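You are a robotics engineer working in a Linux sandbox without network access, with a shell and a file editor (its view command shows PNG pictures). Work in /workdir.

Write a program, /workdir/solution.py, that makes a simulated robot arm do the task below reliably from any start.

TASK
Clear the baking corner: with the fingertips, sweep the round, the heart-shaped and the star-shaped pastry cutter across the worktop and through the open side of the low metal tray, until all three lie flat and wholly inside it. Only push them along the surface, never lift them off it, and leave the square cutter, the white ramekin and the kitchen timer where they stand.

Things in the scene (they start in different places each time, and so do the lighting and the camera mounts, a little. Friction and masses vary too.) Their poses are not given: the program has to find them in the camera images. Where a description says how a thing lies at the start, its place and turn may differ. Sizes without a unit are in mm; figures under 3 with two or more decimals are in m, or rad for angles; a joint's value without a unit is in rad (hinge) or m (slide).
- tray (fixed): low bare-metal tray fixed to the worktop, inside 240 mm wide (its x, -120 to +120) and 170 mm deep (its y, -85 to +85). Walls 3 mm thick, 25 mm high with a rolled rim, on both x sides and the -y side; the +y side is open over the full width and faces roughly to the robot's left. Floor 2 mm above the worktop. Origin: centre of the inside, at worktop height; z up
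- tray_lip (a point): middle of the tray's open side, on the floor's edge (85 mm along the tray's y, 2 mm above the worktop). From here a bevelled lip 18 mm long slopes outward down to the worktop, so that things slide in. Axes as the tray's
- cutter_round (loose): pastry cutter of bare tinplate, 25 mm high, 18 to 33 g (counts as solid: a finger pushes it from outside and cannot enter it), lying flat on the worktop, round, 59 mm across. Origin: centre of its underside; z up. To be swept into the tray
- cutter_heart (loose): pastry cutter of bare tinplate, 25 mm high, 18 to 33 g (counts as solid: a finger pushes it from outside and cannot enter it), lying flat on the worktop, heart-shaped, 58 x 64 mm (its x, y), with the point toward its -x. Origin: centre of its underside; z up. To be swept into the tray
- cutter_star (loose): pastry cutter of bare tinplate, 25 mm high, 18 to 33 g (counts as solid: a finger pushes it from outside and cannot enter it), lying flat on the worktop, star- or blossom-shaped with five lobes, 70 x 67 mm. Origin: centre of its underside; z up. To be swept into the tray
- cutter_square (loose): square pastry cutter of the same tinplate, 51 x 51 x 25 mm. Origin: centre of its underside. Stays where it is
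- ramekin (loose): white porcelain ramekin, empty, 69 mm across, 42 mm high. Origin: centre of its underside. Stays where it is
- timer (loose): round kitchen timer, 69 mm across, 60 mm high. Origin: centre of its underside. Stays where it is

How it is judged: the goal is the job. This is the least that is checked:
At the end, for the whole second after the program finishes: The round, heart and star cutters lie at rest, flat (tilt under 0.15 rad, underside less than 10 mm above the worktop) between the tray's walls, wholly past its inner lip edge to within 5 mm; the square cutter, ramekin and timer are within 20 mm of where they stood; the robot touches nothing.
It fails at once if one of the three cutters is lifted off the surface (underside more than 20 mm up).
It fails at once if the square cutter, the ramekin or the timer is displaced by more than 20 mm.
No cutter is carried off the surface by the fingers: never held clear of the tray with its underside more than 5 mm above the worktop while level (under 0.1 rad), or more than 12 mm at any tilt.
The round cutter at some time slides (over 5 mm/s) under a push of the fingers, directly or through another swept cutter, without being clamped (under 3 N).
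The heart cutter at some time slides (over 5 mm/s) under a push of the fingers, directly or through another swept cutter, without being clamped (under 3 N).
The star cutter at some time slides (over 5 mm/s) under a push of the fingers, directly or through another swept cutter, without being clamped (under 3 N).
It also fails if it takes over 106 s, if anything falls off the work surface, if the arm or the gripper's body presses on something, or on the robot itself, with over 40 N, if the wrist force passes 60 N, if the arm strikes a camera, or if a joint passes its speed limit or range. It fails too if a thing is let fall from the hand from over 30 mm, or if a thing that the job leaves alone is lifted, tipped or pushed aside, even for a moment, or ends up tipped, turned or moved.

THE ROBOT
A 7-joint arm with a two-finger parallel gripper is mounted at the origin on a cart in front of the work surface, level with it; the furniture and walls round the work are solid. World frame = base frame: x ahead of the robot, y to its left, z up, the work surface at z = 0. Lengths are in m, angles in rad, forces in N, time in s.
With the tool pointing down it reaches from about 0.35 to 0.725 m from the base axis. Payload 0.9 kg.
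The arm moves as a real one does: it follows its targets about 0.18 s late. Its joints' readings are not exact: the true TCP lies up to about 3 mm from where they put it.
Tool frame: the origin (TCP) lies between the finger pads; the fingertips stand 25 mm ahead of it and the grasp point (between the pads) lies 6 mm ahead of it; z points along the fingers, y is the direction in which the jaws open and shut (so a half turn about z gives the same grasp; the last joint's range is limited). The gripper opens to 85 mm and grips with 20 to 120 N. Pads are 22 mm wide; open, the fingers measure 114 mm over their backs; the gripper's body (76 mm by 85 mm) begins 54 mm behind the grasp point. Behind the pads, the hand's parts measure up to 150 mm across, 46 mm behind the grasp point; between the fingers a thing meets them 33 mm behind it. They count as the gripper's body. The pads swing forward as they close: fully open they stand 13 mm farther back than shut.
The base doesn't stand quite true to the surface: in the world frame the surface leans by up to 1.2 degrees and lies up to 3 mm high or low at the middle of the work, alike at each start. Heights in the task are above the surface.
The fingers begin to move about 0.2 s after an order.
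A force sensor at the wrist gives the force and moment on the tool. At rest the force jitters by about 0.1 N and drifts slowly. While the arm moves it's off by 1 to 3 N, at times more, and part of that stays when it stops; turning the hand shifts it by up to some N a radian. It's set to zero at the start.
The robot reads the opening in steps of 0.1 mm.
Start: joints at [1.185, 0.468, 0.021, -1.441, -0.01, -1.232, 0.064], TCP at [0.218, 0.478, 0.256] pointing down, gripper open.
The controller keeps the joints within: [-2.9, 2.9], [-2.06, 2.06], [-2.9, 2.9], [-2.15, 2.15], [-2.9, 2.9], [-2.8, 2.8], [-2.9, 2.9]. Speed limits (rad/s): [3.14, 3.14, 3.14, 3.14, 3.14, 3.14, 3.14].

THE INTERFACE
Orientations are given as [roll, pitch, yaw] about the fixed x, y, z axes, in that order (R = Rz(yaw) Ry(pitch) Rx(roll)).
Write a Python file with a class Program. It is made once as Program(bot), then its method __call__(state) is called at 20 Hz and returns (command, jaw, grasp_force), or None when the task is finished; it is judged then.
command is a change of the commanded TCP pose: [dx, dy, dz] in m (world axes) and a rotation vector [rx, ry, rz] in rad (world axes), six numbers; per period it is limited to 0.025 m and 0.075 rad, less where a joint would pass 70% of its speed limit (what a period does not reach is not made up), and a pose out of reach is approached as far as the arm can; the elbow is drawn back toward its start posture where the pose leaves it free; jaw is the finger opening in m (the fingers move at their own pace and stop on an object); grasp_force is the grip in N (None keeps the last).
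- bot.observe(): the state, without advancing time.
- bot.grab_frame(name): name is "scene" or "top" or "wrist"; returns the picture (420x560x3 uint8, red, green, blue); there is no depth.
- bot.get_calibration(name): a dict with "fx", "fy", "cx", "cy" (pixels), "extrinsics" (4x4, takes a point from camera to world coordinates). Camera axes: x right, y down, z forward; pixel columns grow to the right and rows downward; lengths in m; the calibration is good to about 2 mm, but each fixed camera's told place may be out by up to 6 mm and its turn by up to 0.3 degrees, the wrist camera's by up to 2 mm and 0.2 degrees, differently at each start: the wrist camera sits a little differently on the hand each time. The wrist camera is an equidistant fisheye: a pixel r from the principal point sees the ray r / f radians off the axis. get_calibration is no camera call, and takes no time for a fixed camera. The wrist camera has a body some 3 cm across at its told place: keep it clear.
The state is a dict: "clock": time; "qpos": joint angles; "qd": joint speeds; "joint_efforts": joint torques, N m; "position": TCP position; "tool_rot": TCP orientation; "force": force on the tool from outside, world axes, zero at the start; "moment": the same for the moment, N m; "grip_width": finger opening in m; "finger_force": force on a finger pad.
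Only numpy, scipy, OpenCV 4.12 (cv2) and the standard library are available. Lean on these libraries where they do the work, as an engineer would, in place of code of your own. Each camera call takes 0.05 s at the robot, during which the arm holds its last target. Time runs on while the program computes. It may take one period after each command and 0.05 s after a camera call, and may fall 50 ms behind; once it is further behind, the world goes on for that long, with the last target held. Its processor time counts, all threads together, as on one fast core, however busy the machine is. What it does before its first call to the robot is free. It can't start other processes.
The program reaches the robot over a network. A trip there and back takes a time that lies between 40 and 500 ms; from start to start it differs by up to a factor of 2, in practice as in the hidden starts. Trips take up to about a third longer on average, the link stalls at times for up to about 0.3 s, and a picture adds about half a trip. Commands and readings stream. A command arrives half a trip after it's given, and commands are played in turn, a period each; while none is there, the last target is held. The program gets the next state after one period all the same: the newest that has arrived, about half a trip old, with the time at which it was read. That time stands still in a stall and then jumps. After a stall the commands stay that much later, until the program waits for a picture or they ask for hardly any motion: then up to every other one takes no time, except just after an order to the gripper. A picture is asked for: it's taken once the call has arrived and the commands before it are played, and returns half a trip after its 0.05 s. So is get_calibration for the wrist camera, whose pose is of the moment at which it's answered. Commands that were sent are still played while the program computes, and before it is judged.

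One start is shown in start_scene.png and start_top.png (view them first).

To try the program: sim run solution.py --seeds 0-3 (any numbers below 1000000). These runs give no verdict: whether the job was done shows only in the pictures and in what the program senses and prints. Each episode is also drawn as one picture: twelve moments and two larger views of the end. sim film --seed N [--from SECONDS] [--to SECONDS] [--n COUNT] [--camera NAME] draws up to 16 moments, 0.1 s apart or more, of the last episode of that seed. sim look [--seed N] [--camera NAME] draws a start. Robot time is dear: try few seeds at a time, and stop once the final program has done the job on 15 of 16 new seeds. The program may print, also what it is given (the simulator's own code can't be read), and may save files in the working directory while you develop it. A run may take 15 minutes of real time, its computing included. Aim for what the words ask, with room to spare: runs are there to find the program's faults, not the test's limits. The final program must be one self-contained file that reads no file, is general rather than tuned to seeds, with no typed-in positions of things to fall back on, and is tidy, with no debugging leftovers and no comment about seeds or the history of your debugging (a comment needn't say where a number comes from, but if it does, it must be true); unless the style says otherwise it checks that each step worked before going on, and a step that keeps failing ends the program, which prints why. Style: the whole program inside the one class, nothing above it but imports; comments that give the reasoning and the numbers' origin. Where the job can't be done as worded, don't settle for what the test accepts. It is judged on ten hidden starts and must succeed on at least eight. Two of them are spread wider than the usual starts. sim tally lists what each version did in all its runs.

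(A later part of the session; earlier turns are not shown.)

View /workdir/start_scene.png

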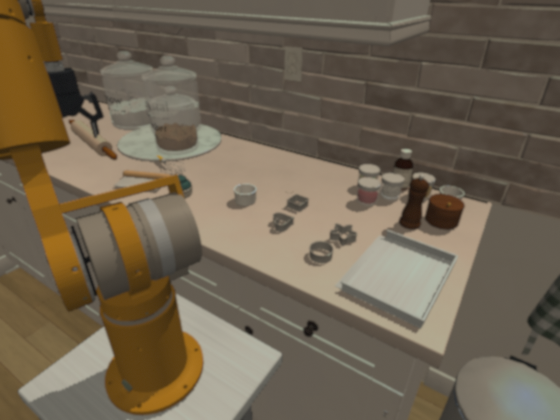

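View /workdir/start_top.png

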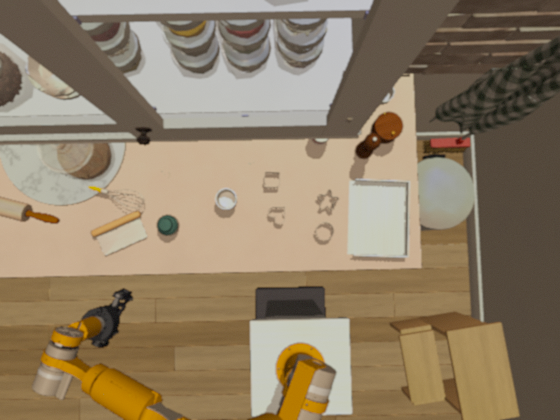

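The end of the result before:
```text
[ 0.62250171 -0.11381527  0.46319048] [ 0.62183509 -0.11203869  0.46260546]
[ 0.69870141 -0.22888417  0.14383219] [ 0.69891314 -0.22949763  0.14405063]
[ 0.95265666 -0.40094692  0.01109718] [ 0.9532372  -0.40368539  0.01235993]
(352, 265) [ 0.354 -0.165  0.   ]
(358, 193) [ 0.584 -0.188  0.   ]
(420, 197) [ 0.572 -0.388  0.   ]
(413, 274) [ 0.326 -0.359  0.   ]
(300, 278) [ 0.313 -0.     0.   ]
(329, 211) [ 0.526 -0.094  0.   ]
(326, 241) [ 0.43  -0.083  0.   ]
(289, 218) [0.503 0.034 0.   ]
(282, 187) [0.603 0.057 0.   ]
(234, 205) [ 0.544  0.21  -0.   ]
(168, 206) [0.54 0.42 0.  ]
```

```bash
cd /workdir; cat > p1.py <<'E'
import numpy as np, cv2, pickle, time
from scipy.spatial.transform import Rotation as Rot
PROBE=False
class Program:
    def __init__(s,bot):
        s.bot=bot; s.st=bot.observe(); s.p=s.st['position'].copy(); s.R=Rot.from_euler('xyz',s.st['tool_rot']); s.jaw=.085; s.g=s.run(); s.log=[]; s.views=[]
    def __call__(s,st):
        s.st=st; s.log.append((st,s.p.copy()))
        c=next(s.g,None)
        return None if c is None else (c,s.jaw,20)
    def move(s,p,yaw,v=.25):
        R=Rot.from_euler('xyz',[np.pi,0,yaw]); d=np.array(p)-s.p; r=(R*s.R.inv()).as_rotvec()
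        n=int(max(np.linalg.norm(d)/v,np.linalg.norm(r)/.8,.3)*1.57*20)
        for w in np.diff(.5-.5*np.cos(np.linspace(0,np.pi,n+1))):
            s.p=s.p+d*w
            yield np.r_[d*w,r*w]
        s.R=R
    def hold(s,n):
        for _ in range(n): yield np.zeros(6)
    def snap(s,c):
        im=s.bot.grab_frame(c); st=s.bot.observe(); k=s.bot.get_calibration(c); s.views.append((c,im,k,st))
        print(c,round(st['clock'],2),st['position'].round(4),s.p.round(4),st['tool_rot'].round(3),st['qpos'].round(2))
    def run(s):
        for c in ('top','scene','wrist'): s.snap(c)
        for y in (.25,.1,-.05,-.2):
            yield from s.move([.41,y,.2],0); yield from s.hold(10); s.snap('wrist')
        s.jaw=.034
        for y in (-.1,.05):
            yield from s.move([.47,y,.12],-np.pi/2); yield from s.hold(10); s.snap('wrist')
        if PROBE:
            s.snap('scene');s.snap('top')
            for x,y in ((.40,.03),(.40,.2),(.58,.14),(.585,-.1),(.46,-.28)):
                yield from s.move([x,y,.085],-np.pi/2); yield from s.move([x,y,.038],-np.pi/2); yield from s.hold(14)
                f0=s.st['force'].copy(); tr=[]
                while s.st['force'][2]-f0[2]<3 and s.p[2]>.005:
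                    s.p=s.p+[0,0,-.0002]; tr.append((s.st['position'][2],s.st['force'][2]-f0[2])); yield np.array([0,0,-.0002,0,0,0])
                for _ in range(10):
                    tr.append((s.st['position'][2],s.st['force'][2]-f0[2])); yield np.zeros(6)
                print(x,y,s.p,s.st['grip_width'],[(round(a*1e3,1),round(b,1)) for a,b in np.array(tr[-18:]).tolist()])
                yield from s.move([x,y,.085],-np.pi/2)
        pickle.dump((s.views,s.log),open('/workdir/d/last.pkl','wb'))
E
sed 's/PROBE=False/PROBE=True/' p1.py > p1p.py; sim run p1p.py --seeds 0; mv d/last.pkl d/v0.pkl
for s in 20 23 25; do sim run p1.py --seeds $s | head -3; mv d/last.pkl d/v$s.pkl; done
cat > show.py <<'E'
import pickle,cv2,sys,numpy as np
rows=[]
for s in sys.argv[1:]:
    v=pickle.load(open('d/v%s.pkl'%s,'rb'))[0]
    rows.append(np.hstack([v[i][1][...,::-1] for i in (4,5,6,8)]))
cv2.imwrite('d/a.png',np.vstack(rows))
E
python3 show.py 0 20 23 25
```

View /workdir/d/a.png

```text
seed 0: ran (50.59 s)
  peaks (forces smoothed over 0.04 s; joint_speed as a share of its limit): {'wrist_N': 36.01, 'joint_speed': 0.25}
  printed:
    top 0.28 [0.2176 0.4774 0.2557] [0.2176 0.4774 0.2557] [-3.142e+00  1.000e-03  1.143e+00] [ 1.19  0.47  0.02 -1.44 -0.01 -1.23  0.06]
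    scene 0.65 [0.2176 0.4774 0.2557] [0.2176 0.4774 0.2557] [-3.142e+00  1.000e-03  1.143e+00] [ 1.19  0.47  0.02 -1.44 -0.01 -1.23  0.06]
    wrist 1.03 [0.2176 0.4774 0.2557] [0.2176 0.4774 0.2557] [-3.142e+00  1.000e-03  1.143e+00] [ 1.19  0.47  0.02 -1.44 -0.01 -1.23  0.06]
    wrist 4.34 [0.4108 0.2509 0.2007] [0.41 0.25 0.2 ] [-3.141e+00 -2.000e-03  0.000e+00] [ 0.75  0.48 -0.21 -1.63  0.11 -1.04  0.51]
    wrist 6.35 [0.4101 0.1003 0.2006] [0.41 0.1  0.2 ] [ 3.142e+00 -2.000e-03  1.000e-03] [ 0.47  0.36 -0.2  -1.81  0.09 -0.97  0.23]
    wrist 8.36 [ 0.4106 -0.0494  0.2004] [ 0.41 -0.05  0.2 ] [-3.141e+00 -2.000e-03  1.000e-03] [ 0.11  0.35 -0.2  -1.84  0.08 -0.96 -0.13]
    wrist 10.37 [ 0.4105 -0.1994  0.2003] [ 0.41 -0.2   0.2 ] [-3.141e+00 -1.000e-03  1.000e-03] [-0.27  0.42 -0.16 -1.72  0.08 -1.01 -0.46]
    wrist 14.53 [ 0.4705 -0.0997  0.1203] [ 0.47 -0.1   0.12] [ 3.141e+00 -1.000e-03 -1.570e+00] [ 0.03  0.61 -0.26 -1.71  0.19 -0.85  1.26]
    wrist 16.53 [0.4703 0.0509 0.1207] [0.47 0.05 0.12] [-3.141e+00 -1.000e-03 -1.570e+00] [ 0.3   0.57 -0.18 -1.75  0.13 -0.83  1.62]
    scene 17.13 [0.4702 0.0503 0.1206] [0.47 0.05 0.12] [ 3.142e+00 -1.000e-03 -1.571e+00] [ 0.29  0.57 -0.18 -1.76  0.13 -0.82  1.62]
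    top 17.52 [0.4702 0.0503 0.1206] [0.47 0.05 0.12] [ 3.142e+00 -1.000e-03 -1.571e+00] [ 0.29  0.57 -0.18 -1.76  0.13 -0.82  1.62]
    0.4 0.03 [0.4    0.03   0.0236] 0.034047 [(27.4, -0.0), (27.2, -0.1), (27.0, -0.1), (26.8, 0.1), (26.6, 0.1), (26.4, 0.1), (26.2, 0.0), (26.0, 0.0), (25.8, 3.4), (25.8, 5.9), (25.8, 8.3), (25.7, 10.9), (25.7, 13.1), (25.7, 15.7), (25.6, 17.8), (25.6, 18.8), (25.6, 19.5), (25.6, 19.9)]
    0.4 0.2 [0.4    0.2    0.0202] 0.034047 [(24.8, -0.1), (24.6, -0.2), (24.4, -0.0), (24.2, 0.2), (24.1, 0.1), (24.1, 0.1), (24.1, 0.1), (24.1, 0.1), (23.6, 8.1), (23.6, 10.5), (23.6, 12.2), (23.6, 14.3), (23.5, 16.4), (23.5, 18.5), (23.5, 20.5), (23.5, 22.5), (23.4, 24.5), (23.4, 26.6)]
    0.58 0.14 [0.58  0.14  0.025] 0.034047 [(28.8, 0.1), (28.6, 0.0), (28.4, 0.2), (28.2, 0.2), (28.0, 0.0), (27.8, 0.1), (27.6, 2.0), (27.6, 3.0), (27.6, 4.2), (27.6, 5.9), (27.5, 7.4), (27.5, 8.6), (27.5, 10.1), (27.5, 10.8), (27.5, 11.7), (27.5, 12.4), (27.5, 12.9), (27.4, 13.3)]
    0.585 -0.1 [ 0.585  -0.1     0.0284] 0.034047 [(32.2, -0.1), (32.0, 0.1), (31.8, -0.1), (31.6, 0.1), (31.4, 0.1), (31.2, 0.1), (31.0, -0.0), (30.8, 1.6), (30.8, 3.0), (30.8, 4.1), (30.7, 5.9), (30.7, 7.5), (30.7, 8.5), (30.7, 9.8), (30.7, 10.8), (30.7, 11.4), (30.7, 11.6), (30.6, 11.9)]
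    0.46 -0.28 [ 0.46   -0.28    0.0308] 0.034047 [(34.6, 0.2), (34.4, 0.2), (34.2, 0.2), (34.0, 0.0), (33.8, 0.1), (33.6, 0.2), (33.4, 0.3), (33.2, 0.1), (33.1, 3.1), (33.1, 4.0), (33.1, 5.9), (33.0, 8.1), (33.0, 9.2), (33.0, 10.8), (33.0, 12.1), (33.0, 12.8), (33.0, 13.2), (33.0, 13.5)]
seed 0 drawn, picture: /workdir/pics/film_2_0.png
1 run
seed 20: ran (18.34 s)
  peaks (forces smoothed over 0.04 s; joint_speed as a share of its limit): {'wrist_N': 0.8, 'joint_speed': 0.25}
  printed:
seed 23: ran (18.99 s)
  peaks (forces smoothed over 0.04 s; joint_speed as a share of its limit): {'wrist_N': 0.8, 'joint_speed': 0.25}
  printed:
seed 25: ran (21.01 s)
  peaks (forces smoothed over 0.04 s; joint_speed as a share of its limit): {'wrist_N': 0.8, 'joint_speed': 0.25}
  printed:
```

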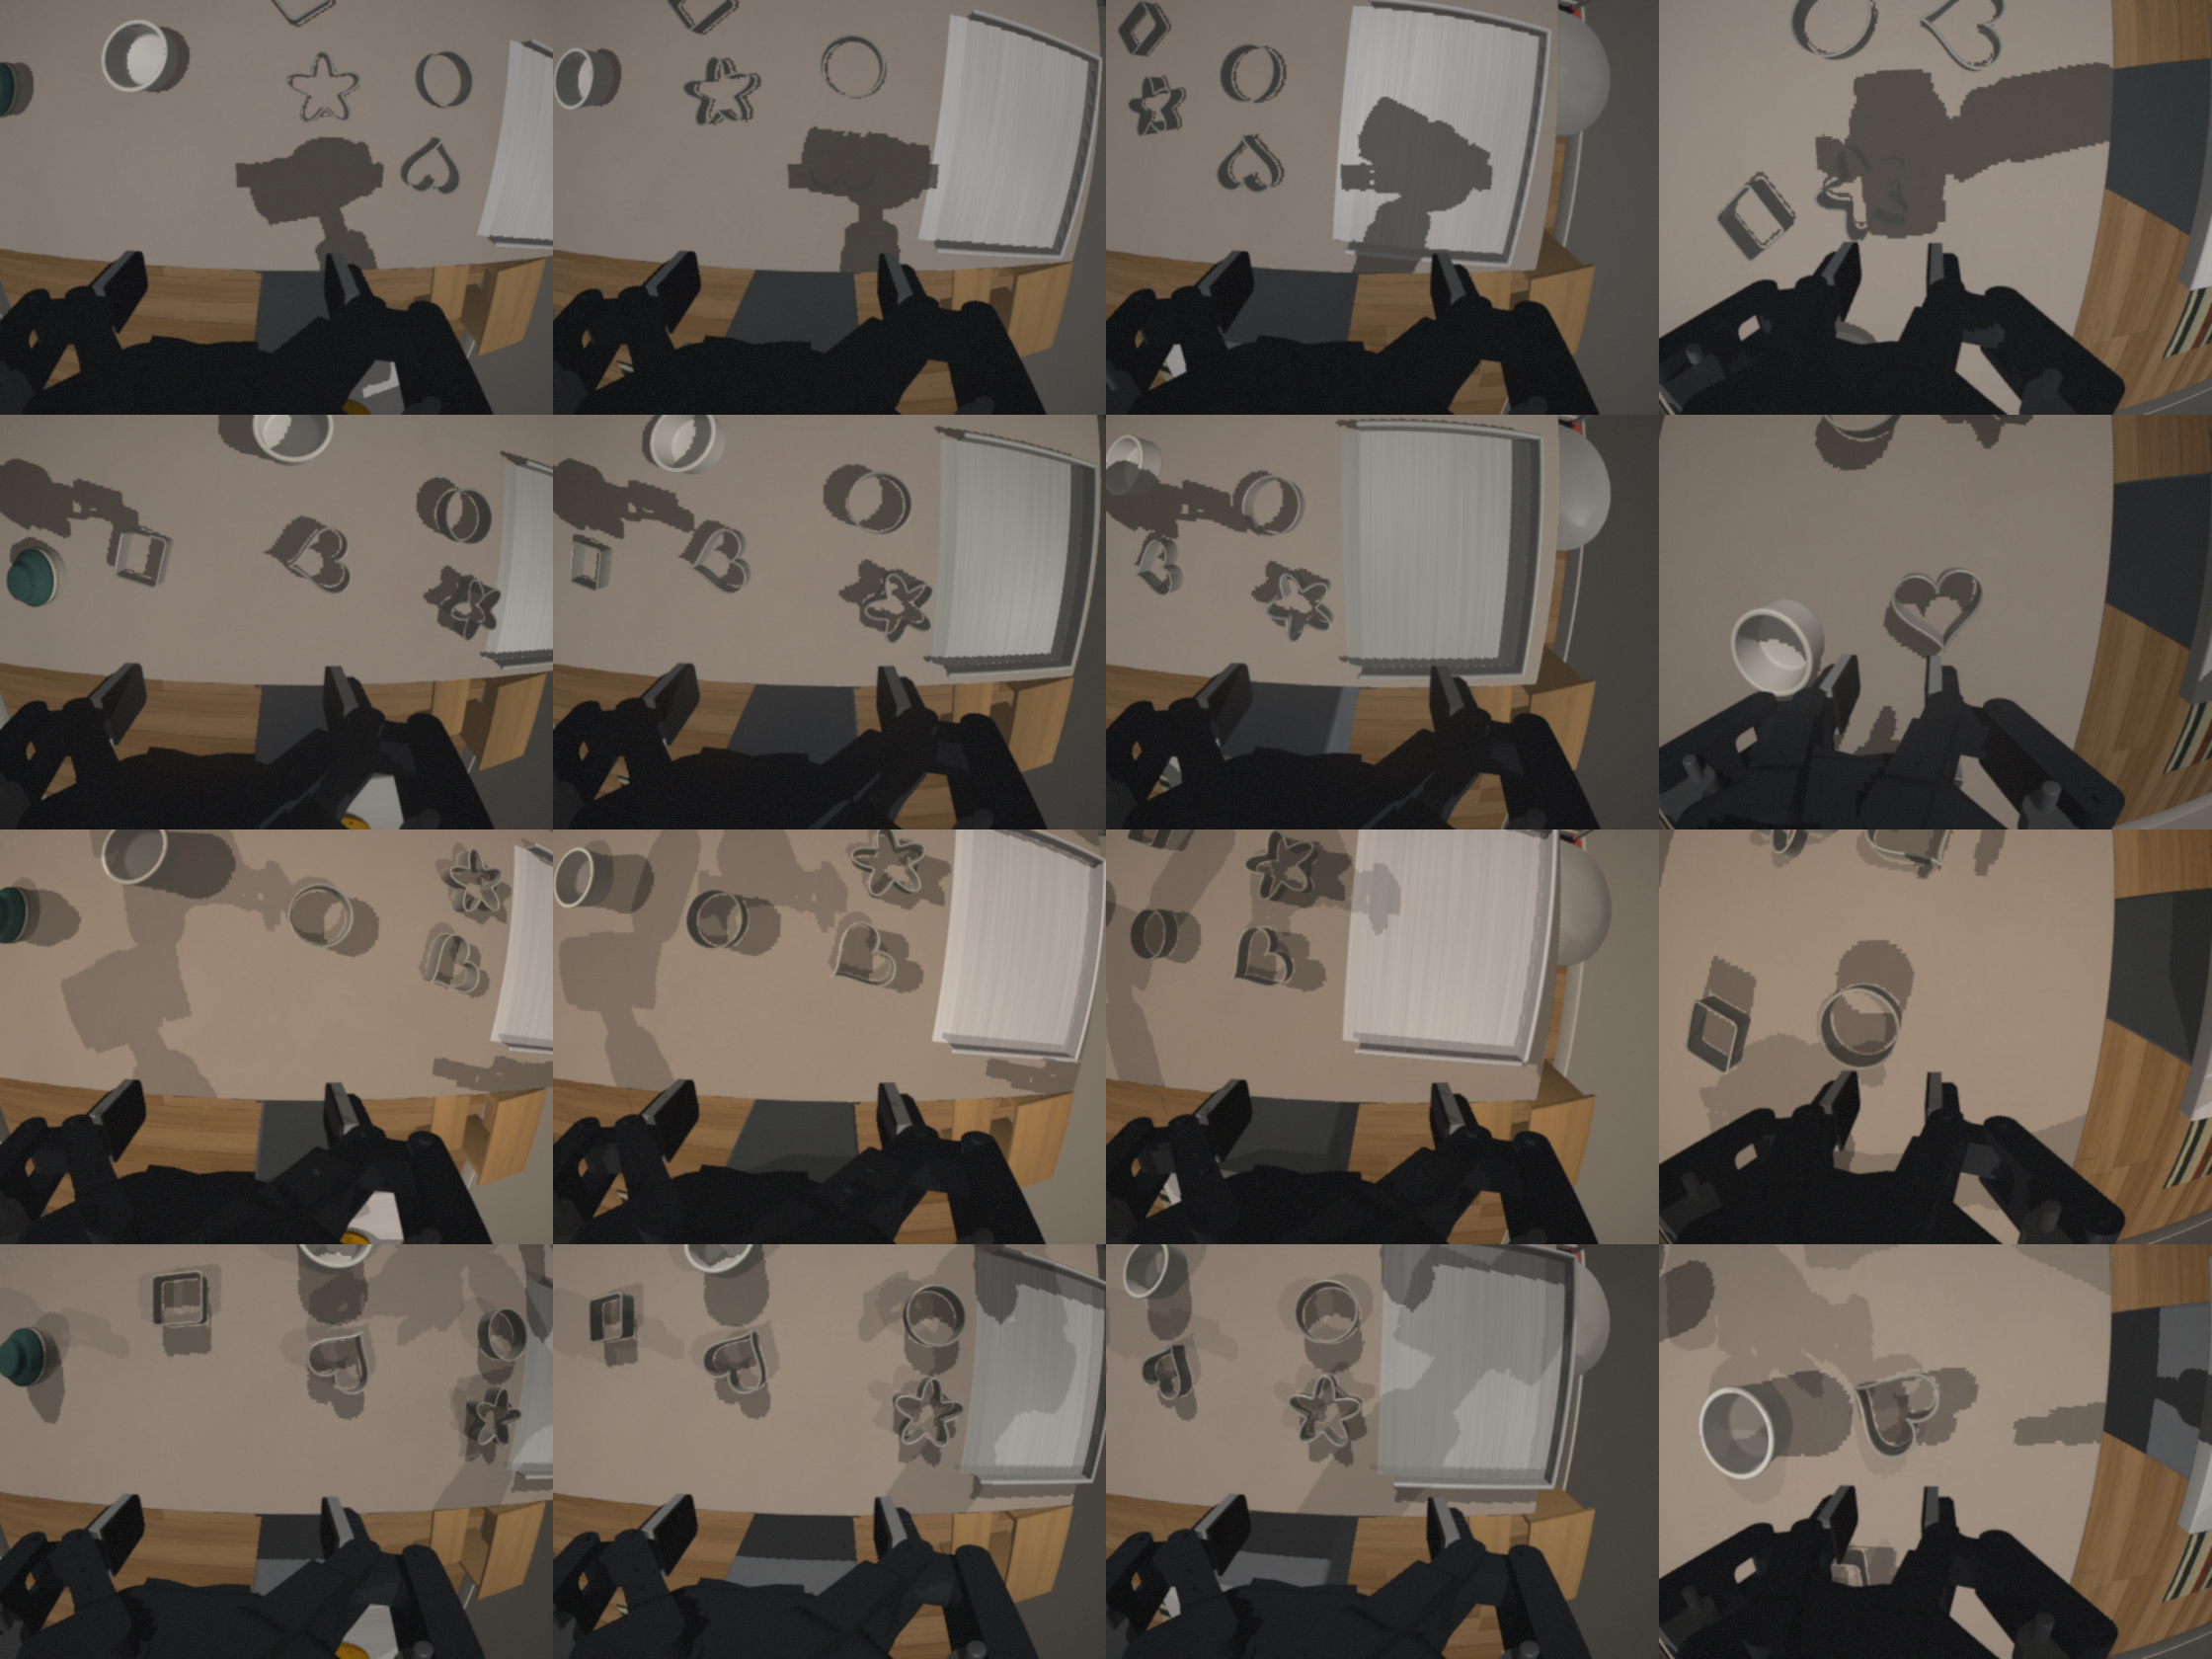

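```bash
cd /workdir; cat > lib.py <<'E'
import pickle,cv2,numpy as np
from scipy.spatial.transform import Rotation as Rot
np.set_printoptions(precision=4,suppress=True,linewidth=160)
def surf(x,y): return .003+.017*(x-.5)-.0125*y
def proj(c,k,P):
    E=k['extrinsics'];q=(P-E[:3,3])@E[:3,:3]
    if c=='wrist':
        r=np.hypot(q[...,0],q[...,1])+1e-9;s=np.arctan2(r,q[...,2])/r
    else: s=1/q[...,2]
    return (k['cx']+k['fx']*q[...,0]*s).astype('f4'),(k['cy']+k['fy']*q[...,1]*s).astype('f4')
def rect(v,h,xs,ys):
    X,Y=np.meshgrid(xs,ys,indexing='ij');u,w=proj(v[0],v[2],np.dstack([X,Y,surf(X,Y)+h]))
    return cv2.remap(v[1],u,w,cv2.INTER_CUBIC)
def load(s): return pickle.load(open('d/v%s.pkl'%s,'rb'))
E
cat > t.py <<'E'
from lib import *
from scipy.optimize import least_squares
P=np.array([[.4,.03,25.9],[.4,.2,23.7],[.58,.14,27.7],[.585,-.1,30.9],[.46,-.28,31.2]])
A=np.c_[np.ones(5),P[:,0]-.5,P[:,1]];c=np.linalg.lstsq(A,P[:,2],rcond=None)[0];print(c,A@c-P[:,2])
for s in (0,20,23,25):
    V,L=load(s)
    for c,im,k,st in V:
        if c=='wrist':
            R=Rot.from_euler('xyz',st['tool_rot']).as_matrix();E=k['extrinsics']
            print(s,R.T@(E[:3,3]-st['position']),Rot.from_matrix(R.T@E[:3,:3]).as_rotvec(),round(st['clock'],2),round(k['fx'],1),round(k['cx'],1),round(k['cy'],1))
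xs=np.arange(.66,.33,-.001);ys=np.arange(.3,-.4,-.001)
rows=[]
for s in (0,20,23,25):
    V,L=load(s);R=[rect(V[i],.025,xs,ys).astype('f4') for i in (4,5,6,7,8)]
    W=[(r.sum(2,keepdims=True)>90)*1. for r in R]
    m=sum(r*w for r,w in zip(R,W))/(sum(W)+1e-6)
    r=cv2.GaussianBlur(R[1],(0,0),1)+1
    ch=np.log(r[...,0]/r[...,2]);ch2=np.log(r[...,0]/r[...,1])
    rows.append(np.hstack([m[...,::-1]*1.4,np.dstack([ch*600+50]*3),np.dstack([ch2*1000+70]*3)]))
cv2.imwrite('d/a.png',np.vstack(rows))
E
python3 t.py
```

View /workdir/d/a.png

View /workdir/pics/film_2_0.png

```text
[ 28.1181  17.6518 -13.3592] [ 0.0521 -0.019  -0.0401  0.0544 -0.0474]
0 [ 0.0694  0.0231 -0.1176] [-0.2174 -0.2177  1.5588] 1.03 325.2 281.9 202.3
0 [ 0.069   0.0235 -0.1176] [-0.218  -0.2177  1.559 ] 4.34 325.2 281.9 202.3
0 [ 0.0694  0.0232 -0.1176] [-0.2174 -0.2178  1.5594] 6.35 325.2 281.9 202.3
0 [ 0.0695  0.0234 -0.1175] [-0.2181 -0.2176  1.5593] 8.36 325.2 281.9 202.3
0 [ 0.0693  0.0235 -0.1175] [-0.2179 -0.2178  1.5595] 10.37 325.2 281.9 202.3
0 [ 0.0695  0.0234 -0.1178] [-0.2172 -0.2178  1.5592] 14.53 325.2 281.9 202.3
0 [ 0.0698  0.0232 -0.1175] [-0.2174 -0.2176  1.56  ] 16.53 325.2 281.9 202.3
20 [ 0.0694  0.0231 -0.1176] [-0.2174 -0.2177  1.5588] 1.07 325.2 281.9 202.3
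20 [ 0.069   0.0235 -0.1176] [-0.218  -0.2177  1.559 ] 4.41 325.2 281.9 202.3
20 [ 0.0694  0.0232 -0.1176] [-0.2174 -0.2178  1.5594] 6.43 325.2 281.9 202.3
20 [ 0.0695  0.0234 -0.1175] [-0.2181 -0.2176  1.5593] 8.46 325.2 281.9 202.3
20 [ 0.0693  0.0235 -0.1175] [-0.2179 -0.2177  1.5595] 10.49 325.2 281.9 202.3
20 [ 0.0694  0.0234 -0.1178] [-0.2172 -0.2178  1.5592] 14.67 325.2 281.9 202.3
20 [ 0.0698  0.0232 -0.1175] [-0.2174 -0.2176  1.56  ] 16.69 325.2 281.9 202.3
23 [ 0.0694  0.0231 -0.1176] [-0.2174 -0.2177  1.5588] 1.2 325.2 281.9 202.3
23 [ 0.069   0.0235 -0.1176] [-0.218  -0.2177  1.5589] 4.61 325.2 281.9 202.3
23 [ 0.0694  0.0232 -0.1176] [-0.2174 -0.2178  1.5594] 6.72 325.2 281.9 202.3
23 [ 0.0694  0.0234 -0.1175] [-0.2181 -0.2176  1.5593] 8.82 325.2 281.9 202.3
23 [ 0.0693  0.0234 -0.1175] [-0.2179 -0.2177  1.5595] 10.93 325.2 281.9 202.3
23 [ 0.0694  0.0234 -0.1178] [-0.2172 -0.2177  1.5591] 15.18 325.2 281.9 202.3
23 [ 0.0697  0.0232 -0.1175] [-0.2174 -0.2176  1.5598] 17.31 325.2 281.9 202.3
25 [ 0.0694  0.0231 -0.1176] [-0.2174 -0.2177  1.5588] 1.59 325.2 281.9 202.3
25 [ 0.0691  0.0233 -0.1175] [-0.218  -0.2177  1.5588] 5.26 325.2 281.9 202.3
25 [ 0.0694  0.0232 -0.1176] [-0.2174 -0.2178  1.5593] 7.61 325.2 281.9 202.3
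25 [ 0.0694  0.0233 -0.1176] [-0.218  -0.2176  1.5591] 9.96 325.2 281.9 202.3
25 [ 0.0693  0.0234 -0.1176] [-0.2178 -0.2177  1.5593] 12.31 325.2 281.9 202.3
25 [ 0.0693  0.0233 -0.1177] [-0.2174 -0.2176  1.5589] 16.82 325.2 281.9 202.3
25 [ 0.0696  0.0232 -0.1175] [-0.2174 -0.2176  1.5595] 19.18 325.2 281.9 202.3
[ WARN:0@1.478] global loadsave.cpp:1063 imwrite_ Unsupported depth image for selected encoder is fallbacked to CV_8U.
```

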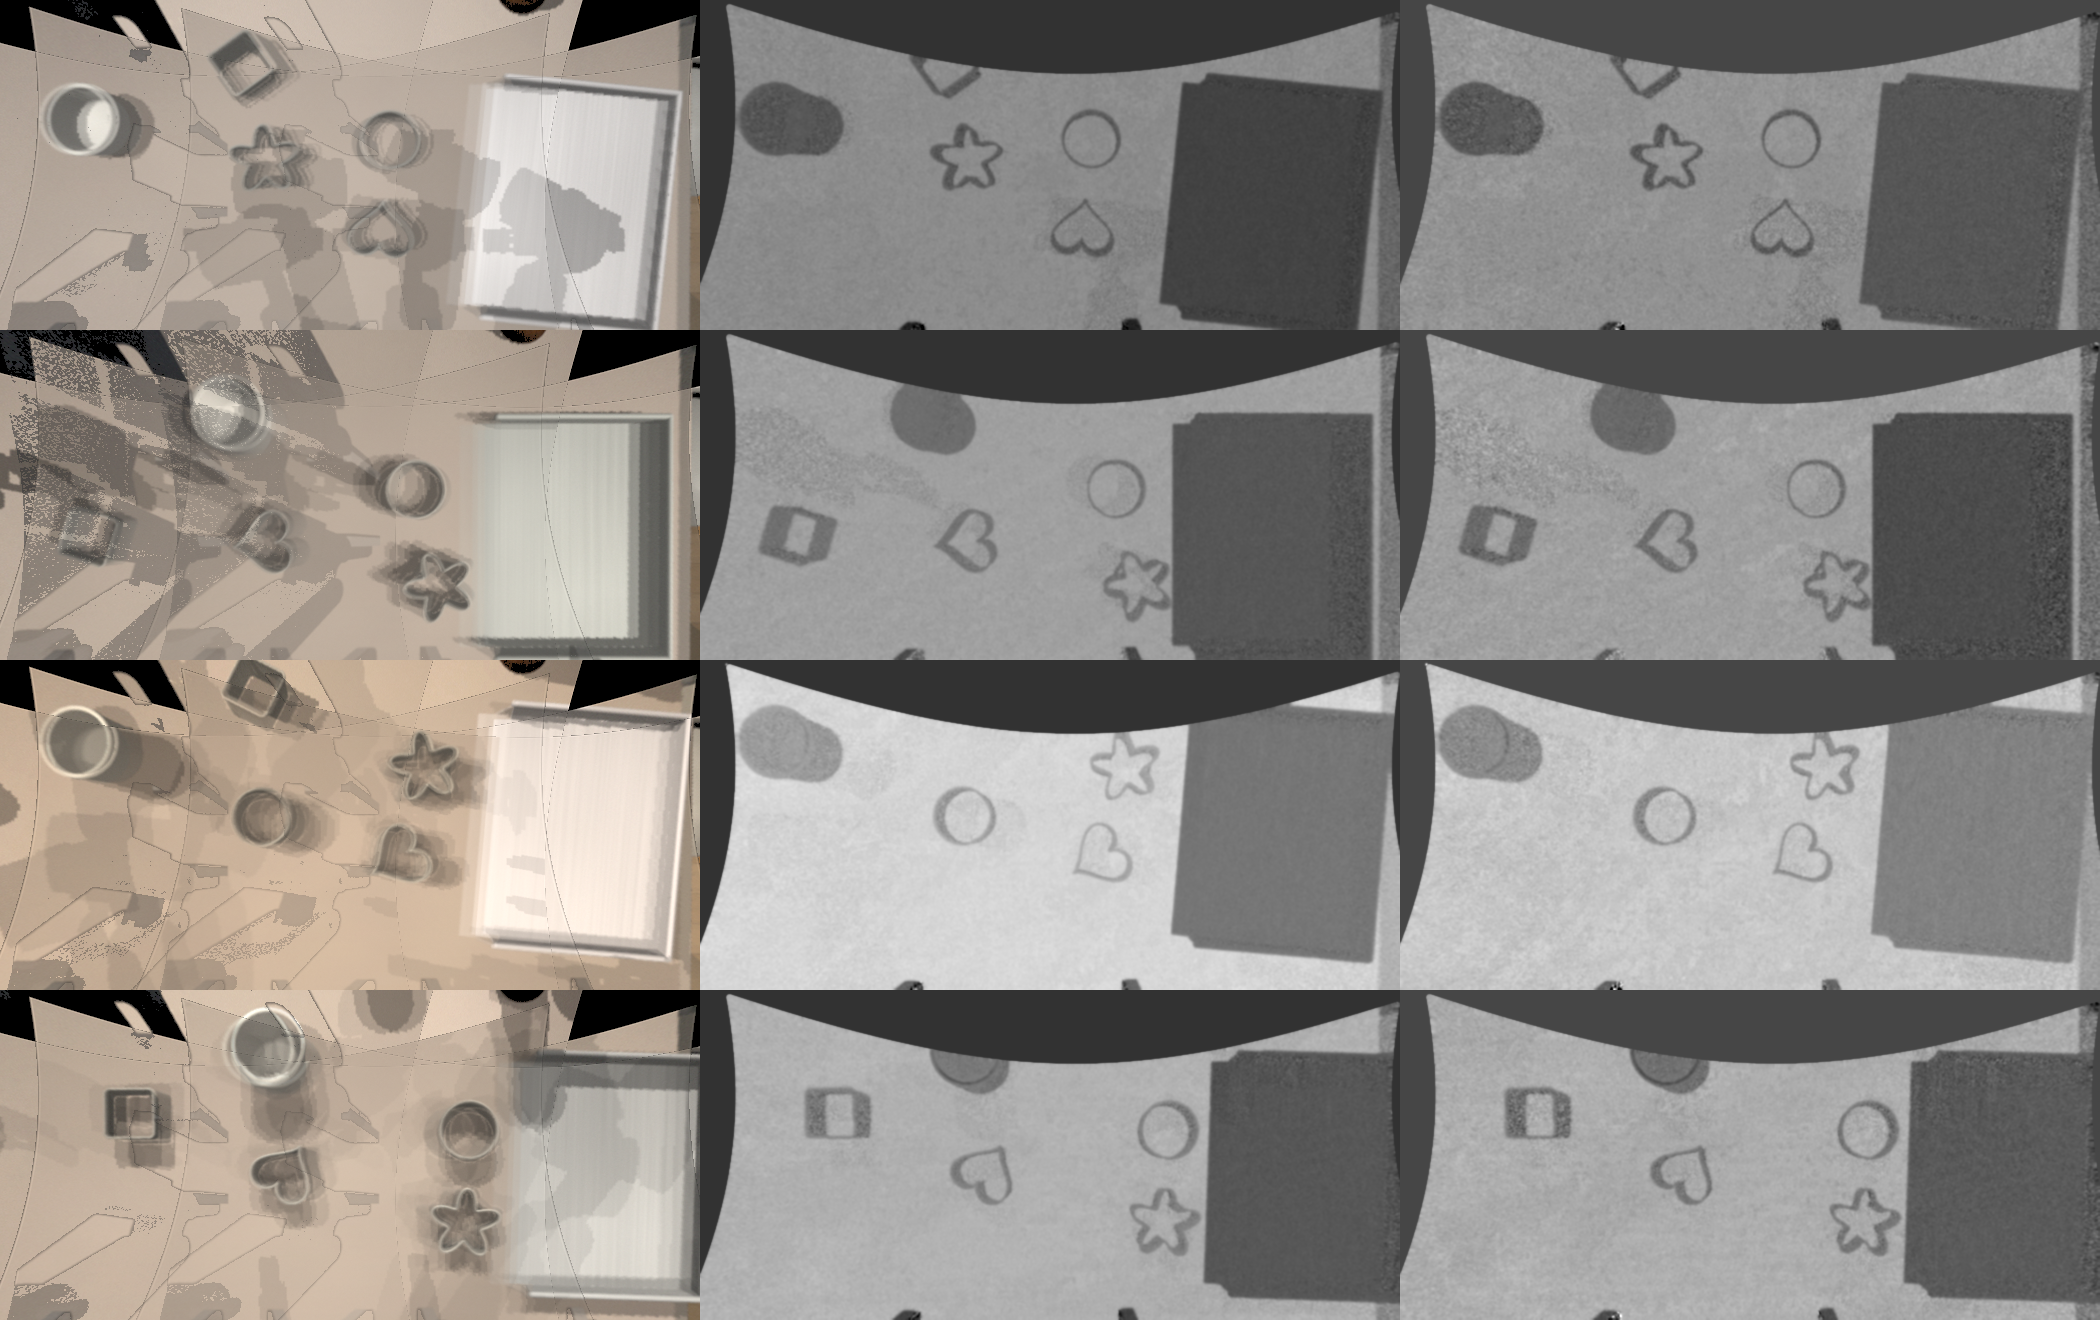

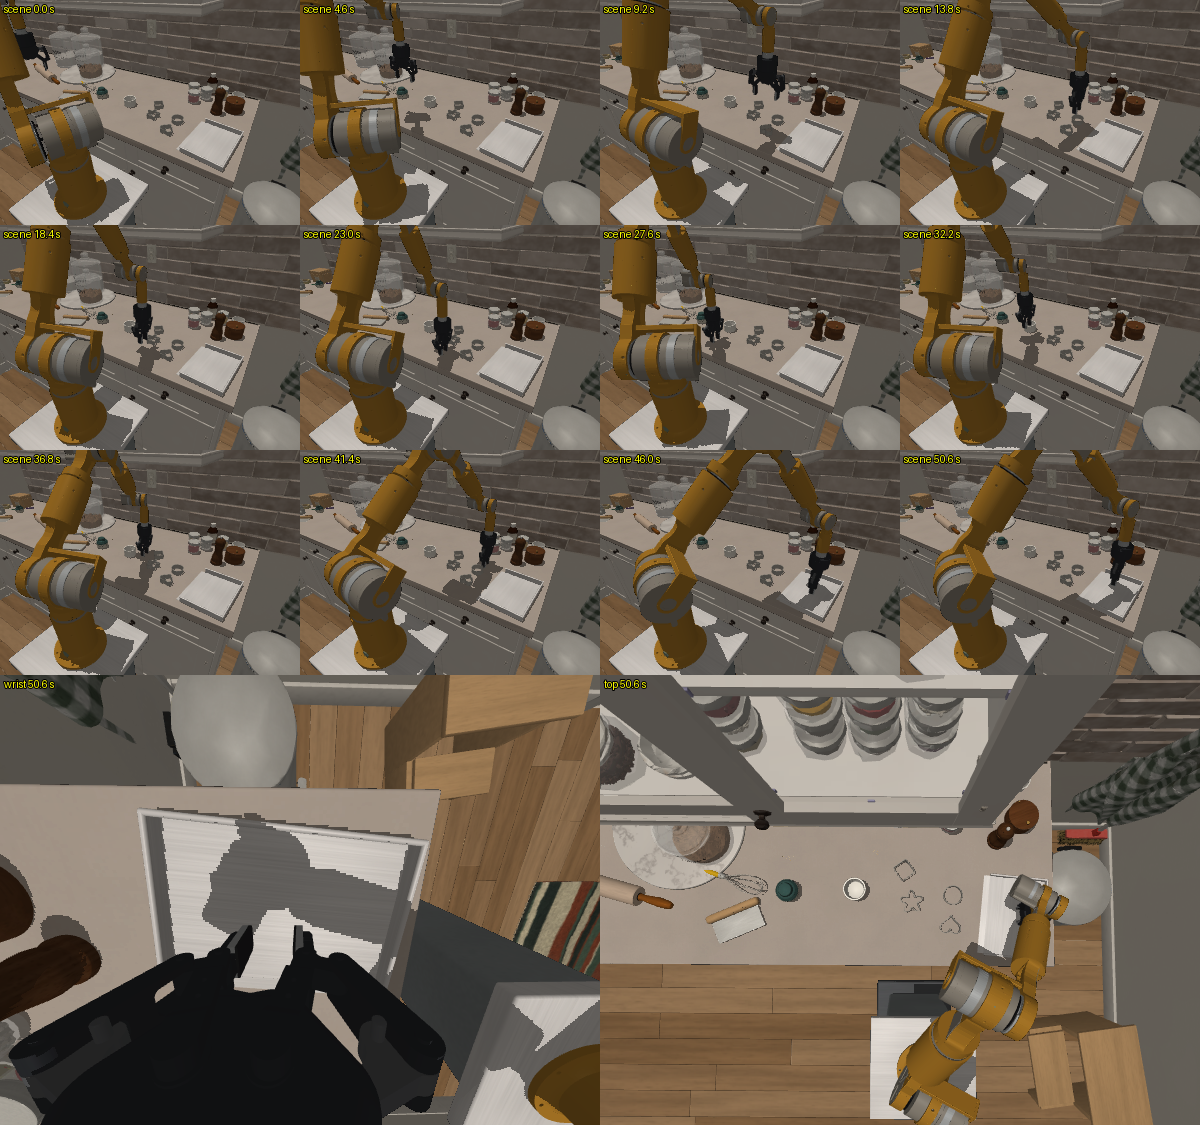

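```bash
cd /workdir; cat > t.py <<'E'
from lib import *
for s in range(4,28):
    im=cv2.imread('d/top_%d.png'%s)[...,::-1].astype(float)
    w=np.median(im[150:170,200:300].reshape(-1,3),0);t=np.median(im[205:235,372:392].reshape(-1,3),0)
    print(s,w,t,np.log(w/t)[0]-np.log(w/t)[1:])
V,L=load(0)
t=np.linspace(0,2*np.pi,200)
hx=-(13*np.cos(t)-5*np.cos(2*t)-2*np.cos(3*t)-np.cos(4*t))*2;hy=32*np.sin(t)**3
ims=[]
for v,(x,y) in ((V[4],(.499,.034)),(V[5],(.521,-.09)),(V[5],(.43,-.083)),(V[8],(.595,.055))):
    a=np.arange(.05,-.05,-.0002);r=rect(v,.025,x+a,y+a)
    f=cv2.GaussianBlur(r.astype('f4'),(0,0),3);c=np.clip(np.log(f[...,0]/f[...,2])*900+50,0,255)
    ims.append(np.vstack([np.clip(r[...,::-1]*1.5,0,255),np.dstack([c]*3)]))
ims.append(np.vstack([cv2.resize(V[i][1][a:a+125,b:b+125,::-1],(500,500),interpolation=cv2.INTER_CUBIC) for i,a,b in((9,30,190),(10,170,230))]))
cv2.imwrite('d/a.png',np.hstack(ims).astype('u1'))
E
python3 t.py
```

View /workdir/d/a.png

```text
4 [201. 187. 172.] [201. 201. 202.] [0.0722 0.1608]
5 [199. 183. 165.] [198. 199. 203.] [0.0889 0.2123]
6 [179. 166. 156.] [183. 180. 181.] [0.0589 0.1265]
7 [174. 160. 148.] [189. 187. 187.] [0.0732 0.1512]
8 [203. 185. 163.] [202.  188.  177.5] [0.021  0.0902]
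9 [191. 176. 162.] [203. 202. 201.] [0.0769 0.1548]
10 [184. 167. 152.] [219. 214. 211.] [0.0738 0.1538]
11 [176. 162. 150.] [187. 183. 179.] [0.0613 0.1161]
12 [188. 175. 164.] [190. 177. 166.] [0.0008 0.0015]
13 [173. 161. 149.] [209. 212. 208.] [0.0861 0.1445]
14 [184. 168. 153.] [197. 195. 193.] [0.0808 0.164 ]
15 [201. 186. 172.] [200. 199. 198.] [0.0725 0.1458]
16 [196. 183. 168.] [203. 203. 203.] [0.0686 0.1542]
17 [171. 152. 132.] [188. 183. 172.] [0.0908 0.1699]
18 [174. 159. 143.] [195. 191. 186.] [0.0694 0.149 ]
19 [176. 161. 148.] [195.  194.  195.5] [0.0839 0.1758]
20 [162. 149. 136.] [169. 166. 158.] [0.0657 0.1076]
21 [185. 172. 161.] [205. 201. 199.] [0.0532 0.1092]
22 [203. 185. 170.] [205. 204. 207.] [0.088  0.1871]
23 [165. 148. 130.] [190. 182. 175.] [0.0657 0.1562]
24 [188. 181. 169.] [188. 185. 185.] [0.0219 0.0905]
25 [188. 173. 158.] [192. 188. 182.] [0.0621 0.1204]
26 [177. 166. 156.] [203. 201. 201.] [0.0543 0.1164]
27 [178. 164. 150.] [189. 185. 184.] [0.0605 0.1443]
```

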